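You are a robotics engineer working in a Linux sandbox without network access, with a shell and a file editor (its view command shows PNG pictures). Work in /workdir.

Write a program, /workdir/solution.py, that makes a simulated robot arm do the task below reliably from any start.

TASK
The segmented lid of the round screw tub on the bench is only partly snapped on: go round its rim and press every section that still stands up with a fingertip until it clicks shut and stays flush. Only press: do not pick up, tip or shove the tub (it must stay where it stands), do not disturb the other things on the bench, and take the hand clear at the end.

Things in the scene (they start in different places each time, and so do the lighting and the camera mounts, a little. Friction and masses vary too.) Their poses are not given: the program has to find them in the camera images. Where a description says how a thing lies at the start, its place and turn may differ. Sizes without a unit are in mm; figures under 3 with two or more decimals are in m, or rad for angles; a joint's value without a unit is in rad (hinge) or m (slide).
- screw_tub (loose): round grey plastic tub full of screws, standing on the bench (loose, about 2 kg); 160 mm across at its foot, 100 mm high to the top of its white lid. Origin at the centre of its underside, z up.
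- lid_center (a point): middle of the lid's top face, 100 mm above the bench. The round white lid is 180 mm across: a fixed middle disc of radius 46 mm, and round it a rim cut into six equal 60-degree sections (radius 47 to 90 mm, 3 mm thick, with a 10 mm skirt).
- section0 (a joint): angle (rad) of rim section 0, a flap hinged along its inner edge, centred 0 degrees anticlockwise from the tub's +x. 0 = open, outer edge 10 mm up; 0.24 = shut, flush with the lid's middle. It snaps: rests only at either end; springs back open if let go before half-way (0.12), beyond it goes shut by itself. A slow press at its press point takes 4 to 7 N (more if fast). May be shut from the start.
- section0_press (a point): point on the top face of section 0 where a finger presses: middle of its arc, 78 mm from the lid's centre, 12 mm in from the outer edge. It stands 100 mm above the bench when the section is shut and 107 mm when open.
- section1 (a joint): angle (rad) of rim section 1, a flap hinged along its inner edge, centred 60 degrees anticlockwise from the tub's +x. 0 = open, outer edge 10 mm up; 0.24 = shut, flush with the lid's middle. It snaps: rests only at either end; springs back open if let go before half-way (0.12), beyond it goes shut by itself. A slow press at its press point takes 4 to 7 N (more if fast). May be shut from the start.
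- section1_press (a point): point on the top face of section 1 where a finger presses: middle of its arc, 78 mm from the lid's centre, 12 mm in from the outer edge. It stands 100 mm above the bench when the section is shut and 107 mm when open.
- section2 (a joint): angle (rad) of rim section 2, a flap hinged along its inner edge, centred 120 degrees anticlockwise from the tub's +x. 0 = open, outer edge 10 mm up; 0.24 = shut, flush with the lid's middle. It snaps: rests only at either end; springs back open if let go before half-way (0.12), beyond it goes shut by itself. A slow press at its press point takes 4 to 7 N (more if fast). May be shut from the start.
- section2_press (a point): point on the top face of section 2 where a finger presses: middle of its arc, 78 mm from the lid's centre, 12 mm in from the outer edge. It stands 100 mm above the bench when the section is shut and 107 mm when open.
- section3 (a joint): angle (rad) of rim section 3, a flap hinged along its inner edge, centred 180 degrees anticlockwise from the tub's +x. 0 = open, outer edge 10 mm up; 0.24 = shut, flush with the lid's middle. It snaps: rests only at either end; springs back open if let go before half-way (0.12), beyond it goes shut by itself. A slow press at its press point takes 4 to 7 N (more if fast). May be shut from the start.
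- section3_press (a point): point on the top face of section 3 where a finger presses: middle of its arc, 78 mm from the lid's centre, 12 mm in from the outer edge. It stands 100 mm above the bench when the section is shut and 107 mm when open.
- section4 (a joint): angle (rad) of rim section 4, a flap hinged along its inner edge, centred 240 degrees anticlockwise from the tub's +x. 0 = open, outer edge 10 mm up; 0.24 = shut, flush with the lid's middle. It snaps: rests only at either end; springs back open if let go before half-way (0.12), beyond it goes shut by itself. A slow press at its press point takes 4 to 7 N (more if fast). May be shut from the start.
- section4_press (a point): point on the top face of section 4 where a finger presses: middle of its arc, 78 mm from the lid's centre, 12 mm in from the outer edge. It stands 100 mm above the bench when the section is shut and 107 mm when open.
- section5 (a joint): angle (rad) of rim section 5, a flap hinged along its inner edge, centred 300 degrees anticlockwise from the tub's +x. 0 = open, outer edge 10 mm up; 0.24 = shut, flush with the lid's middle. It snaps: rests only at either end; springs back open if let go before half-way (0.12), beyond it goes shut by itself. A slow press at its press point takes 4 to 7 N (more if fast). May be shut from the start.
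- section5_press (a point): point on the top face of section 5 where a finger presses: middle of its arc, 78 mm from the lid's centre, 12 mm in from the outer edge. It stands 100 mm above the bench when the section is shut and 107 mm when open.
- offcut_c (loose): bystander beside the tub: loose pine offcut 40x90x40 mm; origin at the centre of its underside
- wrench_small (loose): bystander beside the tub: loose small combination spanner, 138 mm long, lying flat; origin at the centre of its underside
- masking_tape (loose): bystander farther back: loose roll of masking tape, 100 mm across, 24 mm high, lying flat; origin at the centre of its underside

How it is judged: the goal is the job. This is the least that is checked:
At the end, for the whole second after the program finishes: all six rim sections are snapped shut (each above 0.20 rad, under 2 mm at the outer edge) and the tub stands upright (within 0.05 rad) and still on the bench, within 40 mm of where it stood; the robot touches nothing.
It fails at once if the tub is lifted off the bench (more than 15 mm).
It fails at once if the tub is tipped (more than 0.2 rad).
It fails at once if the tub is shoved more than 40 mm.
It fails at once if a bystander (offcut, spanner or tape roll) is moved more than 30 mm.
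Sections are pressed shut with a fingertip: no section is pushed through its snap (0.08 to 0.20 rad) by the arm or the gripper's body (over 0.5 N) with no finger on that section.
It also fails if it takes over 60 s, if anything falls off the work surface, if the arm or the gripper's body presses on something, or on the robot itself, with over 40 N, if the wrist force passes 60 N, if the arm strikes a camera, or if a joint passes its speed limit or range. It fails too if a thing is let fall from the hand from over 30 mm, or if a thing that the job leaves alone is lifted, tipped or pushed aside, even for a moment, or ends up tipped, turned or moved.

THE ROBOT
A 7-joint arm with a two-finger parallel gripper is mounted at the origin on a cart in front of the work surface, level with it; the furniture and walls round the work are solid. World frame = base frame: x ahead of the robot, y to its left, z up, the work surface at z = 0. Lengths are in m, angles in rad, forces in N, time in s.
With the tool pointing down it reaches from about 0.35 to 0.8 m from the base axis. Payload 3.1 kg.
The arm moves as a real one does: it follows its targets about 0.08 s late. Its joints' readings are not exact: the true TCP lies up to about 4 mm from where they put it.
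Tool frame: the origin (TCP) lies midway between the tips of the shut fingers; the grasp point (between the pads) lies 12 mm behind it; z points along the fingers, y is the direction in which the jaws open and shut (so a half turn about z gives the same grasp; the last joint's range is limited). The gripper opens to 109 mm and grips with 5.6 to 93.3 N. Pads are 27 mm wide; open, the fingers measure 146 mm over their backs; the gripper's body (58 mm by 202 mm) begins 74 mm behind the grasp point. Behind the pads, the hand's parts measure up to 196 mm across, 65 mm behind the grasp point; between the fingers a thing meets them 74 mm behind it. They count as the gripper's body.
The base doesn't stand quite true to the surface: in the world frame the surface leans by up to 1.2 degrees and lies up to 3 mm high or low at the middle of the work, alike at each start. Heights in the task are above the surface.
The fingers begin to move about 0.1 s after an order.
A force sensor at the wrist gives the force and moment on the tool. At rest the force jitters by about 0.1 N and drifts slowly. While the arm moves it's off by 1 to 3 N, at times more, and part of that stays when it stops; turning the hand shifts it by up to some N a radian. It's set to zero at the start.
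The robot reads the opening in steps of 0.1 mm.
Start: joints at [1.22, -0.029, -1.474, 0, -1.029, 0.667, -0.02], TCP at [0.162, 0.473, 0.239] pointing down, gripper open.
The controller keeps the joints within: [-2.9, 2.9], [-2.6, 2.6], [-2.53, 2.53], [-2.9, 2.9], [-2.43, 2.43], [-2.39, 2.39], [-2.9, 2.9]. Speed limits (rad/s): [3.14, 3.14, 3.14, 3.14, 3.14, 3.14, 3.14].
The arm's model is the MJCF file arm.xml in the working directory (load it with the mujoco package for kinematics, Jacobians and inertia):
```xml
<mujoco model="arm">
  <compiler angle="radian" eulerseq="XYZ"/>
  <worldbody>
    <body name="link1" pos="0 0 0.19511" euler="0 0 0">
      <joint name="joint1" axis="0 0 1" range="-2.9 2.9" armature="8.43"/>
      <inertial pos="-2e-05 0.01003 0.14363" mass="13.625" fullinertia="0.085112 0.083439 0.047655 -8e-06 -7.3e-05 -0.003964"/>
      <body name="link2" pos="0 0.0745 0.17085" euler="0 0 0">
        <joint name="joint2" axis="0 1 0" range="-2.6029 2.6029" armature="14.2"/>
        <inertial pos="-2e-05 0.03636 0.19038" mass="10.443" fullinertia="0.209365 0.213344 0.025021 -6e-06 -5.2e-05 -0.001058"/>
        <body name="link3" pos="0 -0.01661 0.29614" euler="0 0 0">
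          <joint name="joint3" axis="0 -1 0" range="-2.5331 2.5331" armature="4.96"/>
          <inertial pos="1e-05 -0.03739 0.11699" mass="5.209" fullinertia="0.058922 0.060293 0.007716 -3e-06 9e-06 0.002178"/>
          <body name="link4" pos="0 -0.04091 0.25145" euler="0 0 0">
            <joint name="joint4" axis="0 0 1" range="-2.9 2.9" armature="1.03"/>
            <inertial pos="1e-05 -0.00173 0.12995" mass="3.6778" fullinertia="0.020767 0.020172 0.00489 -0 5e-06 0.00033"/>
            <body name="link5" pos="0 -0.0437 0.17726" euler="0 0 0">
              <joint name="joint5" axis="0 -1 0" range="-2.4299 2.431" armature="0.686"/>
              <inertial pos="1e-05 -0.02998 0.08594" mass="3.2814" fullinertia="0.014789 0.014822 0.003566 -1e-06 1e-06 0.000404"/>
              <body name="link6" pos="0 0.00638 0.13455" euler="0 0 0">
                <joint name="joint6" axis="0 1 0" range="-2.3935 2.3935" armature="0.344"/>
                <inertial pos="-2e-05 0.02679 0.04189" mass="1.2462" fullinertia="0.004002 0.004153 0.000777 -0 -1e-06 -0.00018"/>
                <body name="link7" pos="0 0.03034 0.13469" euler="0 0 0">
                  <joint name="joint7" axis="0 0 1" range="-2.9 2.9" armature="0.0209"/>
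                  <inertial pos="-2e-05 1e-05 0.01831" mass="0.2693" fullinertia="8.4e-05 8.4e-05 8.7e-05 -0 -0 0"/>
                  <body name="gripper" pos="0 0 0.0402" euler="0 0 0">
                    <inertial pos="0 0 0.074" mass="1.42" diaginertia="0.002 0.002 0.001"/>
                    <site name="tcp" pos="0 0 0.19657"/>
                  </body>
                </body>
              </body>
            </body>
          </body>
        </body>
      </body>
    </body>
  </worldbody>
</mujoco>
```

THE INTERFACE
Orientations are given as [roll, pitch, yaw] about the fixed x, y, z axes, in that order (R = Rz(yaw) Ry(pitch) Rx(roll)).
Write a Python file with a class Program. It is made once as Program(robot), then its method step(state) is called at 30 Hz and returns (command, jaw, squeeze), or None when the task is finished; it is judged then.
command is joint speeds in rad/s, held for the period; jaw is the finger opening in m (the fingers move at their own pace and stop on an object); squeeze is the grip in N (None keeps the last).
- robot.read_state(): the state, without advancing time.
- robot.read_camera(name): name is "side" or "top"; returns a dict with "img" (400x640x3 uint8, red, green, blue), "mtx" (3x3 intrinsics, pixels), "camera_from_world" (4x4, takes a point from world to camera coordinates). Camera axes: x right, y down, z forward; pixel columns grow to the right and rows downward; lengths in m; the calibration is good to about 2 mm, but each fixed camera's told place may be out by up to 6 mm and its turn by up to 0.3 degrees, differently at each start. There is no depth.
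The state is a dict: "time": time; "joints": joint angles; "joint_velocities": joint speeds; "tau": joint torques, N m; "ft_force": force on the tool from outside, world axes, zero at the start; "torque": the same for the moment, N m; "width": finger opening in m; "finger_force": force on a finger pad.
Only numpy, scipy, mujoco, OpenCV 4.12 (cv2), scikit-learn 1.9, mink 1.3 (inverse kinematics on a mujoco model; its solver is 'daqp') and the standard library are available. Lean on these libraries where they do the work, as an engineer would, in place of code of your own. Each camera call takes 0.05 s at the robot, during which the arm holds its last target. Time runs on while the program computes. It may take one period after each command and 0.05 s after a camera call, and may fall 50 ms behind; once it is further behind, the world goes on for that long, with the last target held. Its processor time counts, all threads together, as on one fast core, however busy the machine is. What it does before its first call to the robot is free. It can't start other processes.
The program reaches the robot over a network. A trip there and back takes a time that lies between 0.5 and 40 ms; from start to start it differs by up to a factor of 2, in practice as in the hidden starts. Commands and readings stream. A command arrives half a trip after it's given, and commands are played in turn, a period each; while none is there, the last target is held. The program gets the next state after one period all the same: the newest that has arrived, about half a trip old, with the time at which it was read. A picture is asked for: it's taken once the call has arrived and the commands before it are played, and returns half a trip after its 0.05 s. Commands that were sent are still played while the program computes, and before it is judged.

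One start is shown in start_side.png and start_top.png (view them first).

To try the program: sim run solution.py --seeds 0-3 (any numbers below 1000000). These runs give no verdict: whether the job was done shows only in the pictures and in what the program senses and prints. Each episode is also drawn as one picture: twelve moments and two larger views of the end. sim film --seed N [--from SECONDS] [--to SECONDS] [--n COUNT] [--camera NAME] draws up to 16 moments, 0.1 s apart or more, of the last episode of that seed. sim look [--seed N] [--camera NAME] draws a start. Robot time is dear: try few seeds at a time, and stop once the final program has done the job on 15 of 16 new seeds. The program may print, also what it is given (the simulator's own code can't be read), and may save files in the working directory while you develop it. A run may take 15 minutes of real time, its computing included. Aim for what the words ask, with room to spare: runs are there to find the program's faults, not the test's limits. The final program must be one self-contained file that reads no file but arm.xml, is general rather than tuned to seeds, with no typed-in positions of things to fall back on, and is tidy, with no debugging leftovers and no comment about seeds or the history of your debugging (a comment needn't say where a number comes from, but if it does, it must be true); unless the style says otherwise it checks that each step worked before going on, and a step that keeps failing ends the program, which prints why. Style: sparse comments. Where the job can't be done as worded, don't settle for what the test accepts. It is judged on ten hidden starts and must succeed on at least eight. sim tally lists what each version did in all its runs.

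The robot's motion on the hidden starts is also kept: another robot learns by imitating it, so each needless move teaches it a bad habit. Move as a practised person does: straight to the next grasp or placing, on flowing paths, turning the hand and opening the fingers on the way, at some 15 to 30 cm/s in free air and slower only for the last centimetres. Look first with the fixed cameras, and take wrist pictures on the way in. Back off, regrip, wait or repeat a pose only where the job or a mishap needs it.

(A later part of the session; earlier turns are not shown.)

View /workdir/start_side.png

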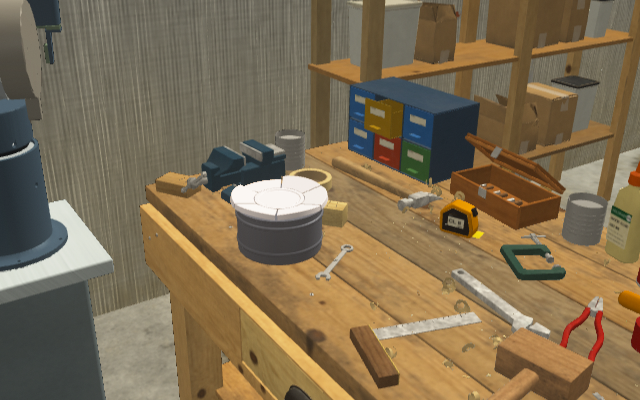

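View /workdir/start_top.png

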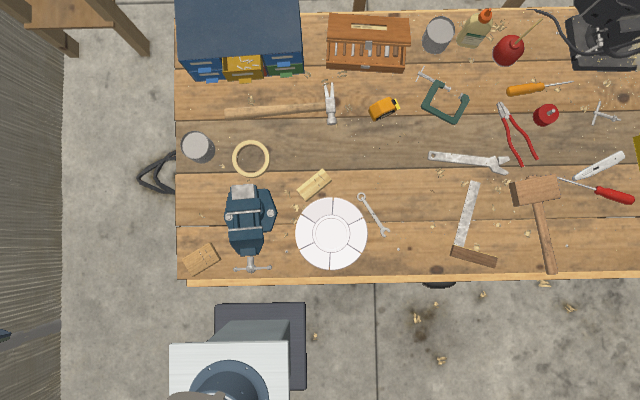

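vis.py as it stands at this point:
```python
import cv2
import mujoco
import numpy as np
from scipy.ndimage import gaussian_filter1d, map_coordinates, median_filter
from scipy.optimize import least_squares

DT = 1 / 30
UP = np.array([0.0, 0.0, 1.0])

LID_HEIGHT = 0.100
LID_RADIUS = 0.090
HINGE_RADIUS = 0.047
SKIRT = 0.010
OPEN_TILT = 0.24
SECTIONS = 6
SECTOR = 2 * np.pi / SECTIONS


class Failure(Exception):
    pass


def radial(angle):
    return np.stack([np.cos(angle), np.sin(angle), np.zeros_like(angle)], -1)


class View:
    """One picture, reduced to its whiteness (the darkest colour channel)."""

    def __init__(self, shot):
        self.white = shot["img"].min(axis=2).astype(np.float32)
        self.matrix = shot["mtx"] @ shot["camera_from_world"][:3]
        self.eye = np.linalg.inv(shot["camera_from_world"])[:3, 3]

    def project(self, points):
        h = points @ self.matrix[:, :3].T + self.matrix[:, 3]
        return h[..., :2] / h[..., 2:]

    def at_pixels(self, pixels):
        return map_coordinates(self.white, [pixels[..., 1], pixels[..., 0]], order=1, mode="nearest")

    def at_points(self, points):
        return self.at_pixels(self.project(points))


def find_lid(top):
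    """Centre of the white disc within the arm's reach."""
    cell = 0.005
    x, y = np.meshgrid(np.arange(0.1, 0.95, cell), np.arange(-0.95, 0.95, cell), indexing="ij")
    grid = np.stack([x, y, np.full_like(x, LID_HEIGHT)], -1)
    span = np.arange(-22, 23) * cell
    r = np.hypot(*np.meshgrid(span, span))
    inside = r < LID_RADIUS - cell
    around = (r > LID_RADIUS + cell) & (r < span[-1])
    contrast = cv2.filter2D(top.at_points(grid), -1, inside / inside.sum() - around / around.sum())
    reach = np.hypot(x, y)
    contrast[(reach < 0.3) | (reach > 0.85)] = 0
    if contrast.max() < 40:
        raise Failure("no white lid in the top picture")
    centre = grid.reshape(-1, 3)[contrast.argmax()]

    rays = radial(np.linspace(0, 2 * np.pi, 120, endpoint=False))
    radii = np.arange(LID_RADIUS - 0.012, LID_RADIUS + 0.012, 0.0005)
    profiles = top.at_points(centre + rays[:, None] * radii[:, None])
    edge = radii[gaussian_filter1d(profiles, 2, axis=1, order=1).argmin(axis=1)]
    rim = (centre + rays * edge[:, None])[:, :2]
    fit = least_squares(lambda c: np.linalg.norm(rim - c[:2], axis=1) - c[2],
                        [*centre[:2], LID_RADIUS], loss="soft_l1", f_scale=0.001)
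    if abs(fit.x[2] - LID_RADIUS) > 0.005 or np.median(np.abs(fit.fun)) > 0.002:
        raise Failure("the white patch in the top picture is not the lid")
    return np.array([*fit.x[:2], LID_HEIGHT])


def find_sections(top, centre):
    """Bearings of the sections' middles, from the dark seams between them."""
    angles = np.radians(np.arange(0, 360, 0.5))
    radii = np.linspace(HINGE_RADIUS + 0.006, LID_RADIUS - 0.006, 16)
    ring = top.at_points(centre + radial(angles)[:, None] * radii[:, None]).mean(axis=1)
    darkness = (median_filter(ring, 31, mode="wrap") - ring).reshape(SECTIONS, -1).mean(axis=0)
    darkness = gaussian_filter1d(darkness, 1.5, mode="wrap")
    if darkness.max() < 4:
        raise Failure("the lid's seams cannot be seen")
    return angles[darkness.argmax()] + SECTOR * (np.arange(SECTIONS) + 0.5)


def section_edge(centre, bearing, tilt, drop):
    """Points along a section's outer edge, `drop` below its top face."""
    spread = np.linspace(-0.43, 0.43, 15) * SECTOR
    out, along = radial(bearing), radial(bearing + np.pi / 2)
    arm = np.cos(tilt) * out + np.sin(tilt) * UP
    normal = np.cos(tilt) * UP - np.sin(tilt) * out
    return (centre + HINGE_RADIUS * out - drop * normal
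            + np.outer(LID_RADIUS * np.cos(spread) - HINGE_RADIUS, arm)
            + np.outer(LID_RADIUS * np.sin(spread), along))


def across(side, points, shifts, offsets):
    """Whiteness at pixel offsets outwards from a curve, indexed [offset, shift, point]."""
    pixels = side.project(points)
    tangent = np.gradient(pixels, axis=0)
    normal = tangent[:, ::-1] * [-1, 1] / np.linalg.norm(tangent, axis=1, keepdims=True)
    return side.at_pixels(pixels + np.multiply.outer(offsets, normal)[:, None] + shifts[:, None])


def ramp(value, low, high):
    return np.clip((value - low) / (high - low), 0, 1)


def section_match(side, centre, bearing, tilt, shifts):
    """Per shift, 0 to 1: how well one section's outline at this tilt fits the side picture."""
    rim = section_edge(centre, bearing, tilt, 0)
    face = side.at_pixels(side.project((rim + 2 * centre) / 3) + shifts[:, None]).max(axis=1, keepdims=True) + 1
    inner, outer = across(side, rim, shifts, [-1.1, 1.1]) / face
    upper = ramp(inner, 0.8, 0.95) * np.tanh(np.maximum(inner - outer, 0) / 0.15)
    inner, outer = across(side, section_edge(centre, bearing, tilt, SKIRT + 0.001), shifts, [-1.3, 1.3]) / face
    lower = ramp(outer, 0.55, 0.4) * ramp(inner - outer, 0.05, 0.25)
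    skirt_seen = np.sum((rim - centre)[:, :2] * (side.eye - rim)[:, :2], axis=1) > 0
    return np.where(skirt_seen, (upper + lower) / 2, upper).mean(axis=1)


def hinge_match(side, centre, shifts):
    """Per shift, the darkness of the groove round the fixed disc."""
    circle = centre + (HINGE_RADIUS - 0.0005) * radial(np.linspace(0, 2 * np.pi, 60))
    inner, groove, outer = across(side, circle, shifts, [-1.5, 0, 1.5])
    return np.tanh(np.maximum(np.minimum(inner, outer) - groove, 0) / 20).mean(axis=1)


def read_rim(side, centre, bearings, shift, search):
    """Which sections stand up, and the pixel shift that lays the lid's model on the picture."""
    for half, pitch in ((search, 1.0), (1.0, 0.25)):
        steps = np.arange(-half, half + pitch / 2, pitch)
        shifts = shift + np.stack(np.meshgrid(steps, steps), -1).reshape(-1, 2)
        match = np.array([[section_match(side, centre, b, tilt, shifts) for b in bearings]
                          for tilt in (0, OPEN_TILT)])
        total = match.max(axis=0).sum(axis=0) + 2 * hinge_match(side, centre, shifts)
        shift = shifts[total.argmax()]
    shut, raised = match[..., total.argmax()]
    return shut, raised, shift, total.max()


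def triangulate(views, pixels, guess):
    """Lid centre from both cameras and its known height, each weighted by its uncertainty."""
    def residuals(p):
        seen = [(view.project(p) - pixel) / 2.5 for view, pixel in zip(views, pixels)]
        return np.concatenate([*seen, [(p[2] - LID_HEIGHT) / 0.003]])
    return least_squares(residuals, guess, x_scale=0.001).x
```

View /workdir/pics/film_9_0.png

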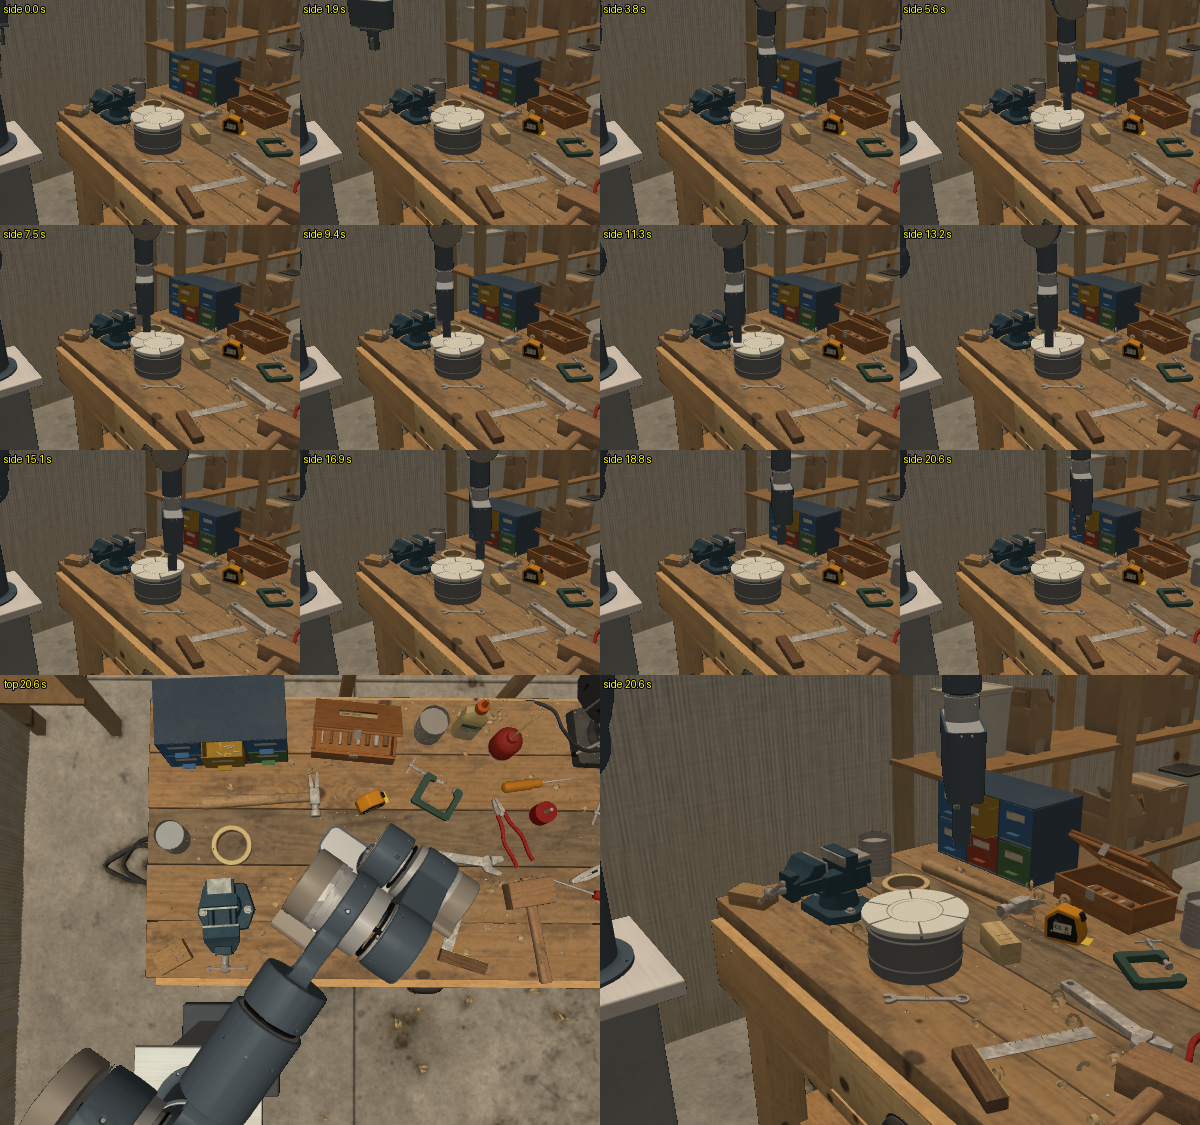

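```bash
cd /workdir; python - <<'E'
v=open('vis.py').read()
body=v[v.index('class Failure'):]
a=body.index('def read_rim'); b=body.index('def triangulate')
body=body[:a]+'''def read_rim(side, centre, bearings, search):
    """Per section, the evidence that it stands up (positive) or is shut; and the lid centre's pixel."""
    shift = np.zeros(2)
    for half, pitch in ((search, 1.0), (1.0, 0.25)):
        steps = np.arange(-half, half + pitch / 2, pitch)
        shifts = shift + np.stack(np.meshgrid(steps, steps), -1).reshape(-1, 2)
        match = np.array([[section_match(side, centre, b, tilt, shifts) for b in bearings]
                          for tilt in (0, OPEN_TILT)])
        best = np.argmax(match.max(axis=0).sum(axis=0) + 2 * hinge_match(side, centre, shifts))
        shift = shifts[best]
    shut, raised = match[..., best]
    if np.maximum(shut, raised).mean() < 0.45:
        raise Failure("the lid's outline is not where it should be in the side picture")
    return raised - shut, side.project(centre) + shift


'''+body[b:]
head='''"""Press the raised sections of the tub's lid shut with the closed fingertips.

The top camera gives the lid's centre and seams, the side camera tells which sections
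stand up. Each press ends on the felt click, and a last side picture checks the rim.
"""
import cv2
import mink
import mujoco
import numpy as np
from scipy.interpolate import BPoly
from scipy.ndimage import gaussian_filter1d, map_coordinates, median_filter
from scipy.optimize import least_squares

DT = 1 / 30
UP = np.array([0.0, 0.0, 1.0])
START_JOINTS = np.array([1.22, -0.029, -1.474, 0.0, -1.029, 0.667, -0.02])

LID_HEIGHT = 0.100
LID_RADIUS = 0.090
HINGE_RADIUS = 0.047
SKIRT = 0.010
OPEN_TILT = 0.24
OPEN_RISE = 0.010
SECTIONS = 6
SECTOR = 2 * np.pi / SECTIONS

PRESS_RADIUS = 0.072  # a little inside the press point, so the whole fingertip is on the section
TRAVEL_SPEED = 0.28
PRESS_SPEED = 0.028
ACCELERATION = 0.7
MAX_JOINT_SPEED = 2.0
TOUCH_FORCE = 2.0
SOLID_FORCE = 12.0
COLLISION_FORCE = 25.0
CLICK_TRAVEL = 0.003
CLEARANCE = 0.12
SQUEEZE = 20.0
ROUNDS = 3


'''
tail='''

def round_the_rim(spots, sections, hand):
    """The sections in the order round the rim that makes the shortest way."""
    orders = [np.roll(sections, k)[::sense] for k in range(len(sections)) for sense in (1, -1)]
    return min(orders, key=lambda o: np.linalg.norm(np.diff([hand, *spots[o]], axis=0), axis=1).sum())


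def timed_curve(controls, end_speed):
    """One point per period along a Bezier curve, and the share of the way done at each."""
    curve = BPoly(np.array(controls)[:, None], [0, 1])
    u = np.linspace(0, 1, 300)
    d1, d2 = curve(u, 1), curve(u, 2)
    curvature = np.linalg.norm(np.cross(d1, d2), axis=1) / np.linalg.norm(d1, axis=1) ** 3
    steps = np.linalg.norm(np.diff(curve(u), axis=0), axis=1)
    way = np.r_[0, np.cumsum(steps)]
    limit = np.minimum(TRAVEL_SPEED ** 2, ACCELERATION / (curvature + 1e-6))
    limit[[0, -1]] = 0, end_speed ** 2
    speed = np.sqrt(np.min(limit + 2 * ACCELERATION * np.abs(way[:, None] - way), axis=1))
    times = np.r_[0, np.cumsum(2 * steps / (speed[1:] + speed[:-1]))]
    ticks = np.linspace(0, times[-1], int(np.ceil(times[-1] / DT)) + 1)[1:]
    return zip(curve(np.interp(ticks, times, u)), np.interp(ticks, times, way) / way[-1])


class Program:
    def __init__(self, robot):
        self.robot = robot
        model = mujoco.MjModel.from_xml_path("arm.xml")
        self.measured = mink.Configuration(model)
        self.commanded = mink.Configuration(model, START_JOINTS)
        self.tool_task = mink.FrameTask("tcp", "site", position_cost=1.0, orientation_cost=0.5)
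        self.posture_task = mink.PostureTask(model, cost=0.01)
        self.posture_task.set_target(START_JOINTS)
        self.limits = [mink.ConfigurationLimit(model),
                       mink.VelocityLimit(model, {model.joint(j).name: MAX_JOINT_SPEED for j in range(model.njnt)})]
        pose = self.commanded.get_transform_frame_to_world("tcp", "site")
        self.target = pose.translation()
        self.yaw = pose.rotation().compute_yaw_radians()
        self.state = None
        self.force_zero = np.zeros(3)
        self.script = self.run()

    def step(self, state):
        self.state = state
        speeds = next(self.script, None)
        return None if speeds is None else (speeds, 0.0, SQUEEZE)

    def tip(self):
        self.measured.update(self.state["joints"])
        return self.measured.get_transform_frame_to_world("tcp", "site").translation()

    def force(self):
        return self.state["ft_force"] - self.force_zero

    def steer(self, target, yaw):
        """Joint speeds that take the downward-pointing tool to the target in one period."""
        self.target, self.yaw = target, yaw
        self.tool_task.set_target(
            mink.SE3.from_rotation_and_translation(mink.SO3.from_rpy_radians(np.pi, 0, yaw), target))
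        speeds = mink.solve_ik(self.commanded, [self.tool_task, self.posture_task], DT, "daqp",
                               damping=1e-6, limits=self.limits)
        self.commanded.integrate_inplace(speeds, DT)
        return speeds

    def approach(self, via, hover, yaw):
        """Flow down to just above a section, re-zeroing the force sensor on the way."""
        start_yaw, forces = self.yaw, []
        for point, share in timed_curve([self.target, *via, hover], PRESS_SPEED):
            yield self.steer(point, start_yaw + share * (yaw - start_yaw))
            forces.append(self.state["ft_force"])
            if share > 0.3 and np.linalg.norm(self.force()) > COLLISION_FORCE:
                raise Failure("the hand ran into something on its way to the lid")
        self.force_zero = np.median(forces[len(forces) // 3:], axis=0)

    def press(self, section, floor):
        """Push down until the section gives way; return the height of first touch if it clicked."""
        touch, peak = None, 0.0
        while self.target[2] > floor:
            yield self.steer(self.target - PRESS_SPEED * DT * UP, self.yaw)
            force, height = self.force()[2], self.tip()[2]
            if force > SOLID_FORCE:
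                print(f"section {section}: pressed down to a solid stop, no click felt")
                return None
            if touch is None:
                if force > TOUCH_FORCE:
                    touch, peak = height, force
                continue
            peak = max(peak, force)
            if force < 0.45 * peak:
                if touch - height > CLICK_TRAVEL:
                    print(f"section {section}: clicked, {peak:.1f} N, touched at {touch * 1000:.1f} mm")
                    return touch
                touch = None
        raise Failure(f"the finger met nothing where section {section} should be")

    def press_round(self, spots, sections):
        """Press the given sections one after another, hopping between them."""
        first, *others = round_the_rim(spots, sections, self.target)
        middle = spots.mean(axis=0)
        floor = middle[2] - 0.015
        hover = spots[first] + (OPEN_RISE + 0.010) * UP
        # The hand turns with the base, so the wrist stays still.
        turn = np.arctan2(middle[1], middle[0]) - np.arctan2(self.target[1], self.target[0])
        swing = (self.target + hover) / 2 * (1 + abs(turn) / 4)
        swing[2] = self.target[2]
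        yield from self.approach([swing, hover + CLEARANCE * UP], hover, self.yaw + turn)
        touch = yield from self.press(first, floor)
        for section in others:
            hover = np.r_[spots[section, :2], hover[2] if touch is None else touch + 0.006]
            arch = hover[2] + 0.018
            yield from self.approach([np.r_[self.target[:2], arch], np.r_[hover[:2], arch]], hover, self.yaw)
            touch = yield from self.press(section, floor)

    def withdraw(self):
        rise = LID_HEIGHT + CLEARANCE - self.target[2]
        if rise > 0.001:
            for point, _ in timed_curve([self.target, self.target + rise * UP], 0):
                yield self.steer(point, self.yaw)
            for _ in range(3):
                yield self.steer(self.target, self.yaw)

    def shut_lid(self):
        top, side = View(self.robot.read_camera("top")), View(self.robot.read_camera("side"))
        centre = find_lid(top)
        bearings = find_sections(top, centre)
        raised, pixel = read_rim(side, centre, bearings, search=12)
        centre = triangulate([top, side], [top.project(centre), pixel], centre)
        spots = centre + PRESS_RADIUS * radial(bearings)
        standing = np.flatnonzero(raised > -0.1)  # a doubtful section gets pressed too
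        for _ in range(ROUNDS):
            if standing.size == 0:
                break
            print("standing up:", standing.tolist())
            yield from self.press_round(spots, standing)
            yield from self.withdraw()
            side = View(self.robot.read_camera("side"))
            raised, _ = read_rim(side, centre, bearings, search=6)
            standing = np.flatnonzero(raised > 0)
        if standing.size:
            raise Failure(f"sections {standing.tolist()} still stand up after {ROUNDS} rounds")
        print("all six sections are seen flush")

    def run(self):
        try:
            yield from self.shut_lid()
        except Failure as failure:
            print("giving up:", failure)
            yield from self.withdraw()
'''
open('solution.py','w').write(head+body+tail)
E
cat > mkdev.sh <<'E'
cp solution.py dev.py; cat >> dev.py <<'X'

import pickle
_P=Program; _rr=read_rim
def read_rim(*a,**k):
    r=_rr(*a,**k); print(np.round(r[0],2),np.round(r[1]-a[0].project(a[1]),2)); return r
class Rec:
    def __init__(s,r): s.r=r; s.shots=[]
    def read_camera(s,n): s.shots.append(s.r.read_camera(n)); return s.shots[-1]
class Program(_P):
    def __init__(s,r): super().__init__(Rec(r)); s.log=[]
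    def step(s,st):
        c=super().step(st); s.log.append(np.r_[st['time'],s.target,s.tip(),s.force(),st['joints']])
        if c is None:
            n='%d'%(s.robot.shots[0]['img'].sum()%100000); print('log',n)
            pickle.dump((np.array(s.log),s.robot.shots),open(f'/workdir/logs/r{n}.pkl','wb'))
        return c
X
E
sh mkdev.sh; sim run dev.py --seeds 1-3
```

```text
seed 1: ran (33.79 s)
  peaks (forces smoothed over 0.04 s; joint_speed as a share of its limit): {'wrist_N': 30.23, 'joint_speed': 0.22}
  printed:
    [0.91 0.75 0.73 0.82 0.52 0.89] [6.  2.5]
    standing up: [0, 1, 2, 3, 4, 5]
    section 0: clicked, 3.5 N, touched at 109.3 mm
    section 1: clicked, 4.0 N, touched at 108.4 mm
    section 2: clicked, 4.7 N, touched at 111.0 mm
    section 3: pressed down to a solid stop, no click felt
    section 4: clicked, 3.1 N, touched at 110.1 mm
    section 5: clicked, 3.6 N, touched at 109.3 mm
    [0.71 0.59 0.18 0.15 0.65 0.84] [2.   5.75]
    standing up: [0, 1, 2, 3, 4, 5]
    section 5: pressed down to a solid stop, no click felt
    section 4: pressed down to a solid stop, no click felt
    section 3: pressed down to a solid stop, no click felt
    section 2: pressed down to a solid stop, no click felt
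    section 1: pressed down to a solid stop, no click felt
    section 0: pressed down to a solid stop, no click felt
    [0.82 0.68 0.14 0.16 0.48 0.74] [3.   5.75]
    standing up: [0, 1, 2, 3, 4, 5]
    section 0: pressed down to a solid stop, no click felt
    section 1: pressed down to a solid stop, no click felt
    section 2: pressed down to a solid stop, no click felt
    section 3: pressed down to a solid stop, no click felt
    section 4: pressed down to a solid stop, no click felt
    section 5: pressed down to a solid stop, no click felt
    [0.81 0.68 0.14 0.16 0.47 0.76] [3.   5.75]
    giving up: sections [0, 1, 2, 3, 4, 5] still stand up after 3 rounds
    log 39878
seed 2: ran (10.44 s)
  peaks (forces smoothed over 0.04 s; joint_speed as a share of its limit): {'wrist_N': 8.11, 'joint_speed': 0.21}
  printed:
    [ 0.93  0.62 -0.49  0.91  0.57 -0.93] [-2.75 -2.25]
    standing up: [0, 1, 3, 4]
    section 1: clicked, 4.4 N, touched at 109.4 mm
    section 0: clicked, 3.1 N, touched at 109.1 mm
    section 4: clicked, 3.3 N, touched at 110.8 mm
    section 3: clicked, 3.5 N, touched at 110.1 mm
    [-0.9  -0.85 -0.58 -0.95 -0.4  -0.96] [-1.   -1.75]
    all six sections are seen flush
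    log 9208
seed 3: ran (20.37 s)
  peaks (forces smoothed over 0.04 s; joint_speed as a share of its limit): {'wrist_N': 28.39, 'joint_speed': 0.23}
  printed:
    [ 0.71 -0.63  0.78  0.67  0.37  0.76] [-0.25  0.25]
    standing up: [0, 2, 3, 4, 5]
    section 0: clicked, 4.4 N, touched at 109.1 mm
    section 5: clicked, 4.6 N, touched at 110.4 mm
    section 4: clicked, 4.1 N, touched at 111.2 mm
    section 3: clicked, 4.4 N, touched at 111.6 mm
    section 2: clicked, 2.8 N, touched at 110.8 mm
    [-0.84 -0.6   0.05  0.27 -0.21 -0.91] [-0.25  0.25]
    standing up: [2, 3]
    section 2: pressed down to a solid stop, no click felt
    section 3: pressed down to a solid stop, no click felt
    [-0.84 -0.59  0.03  0.26 -0.21 -0.91] [-0.25  0.25]
    standing up: [2, 3]
    section 3: pressed down to a solid stop, no click felt
    section 2: pressed down to a solid stop, no click felt
    [-0.84 -0.58  0.04  0.27 -0.21 -0.91] [-0.25  0.25]
    giving up: sections [2, 3] still stand up after 3 rounds
    log 56979
seed 1 drawn, picture: /workdir/pics/film_12_1.png
seed 2 drawn, picture: /workdir/pics/film_12_2.png
seed 3 drawn, picture: /workdir/pics/film_12_3.png
3 run
```

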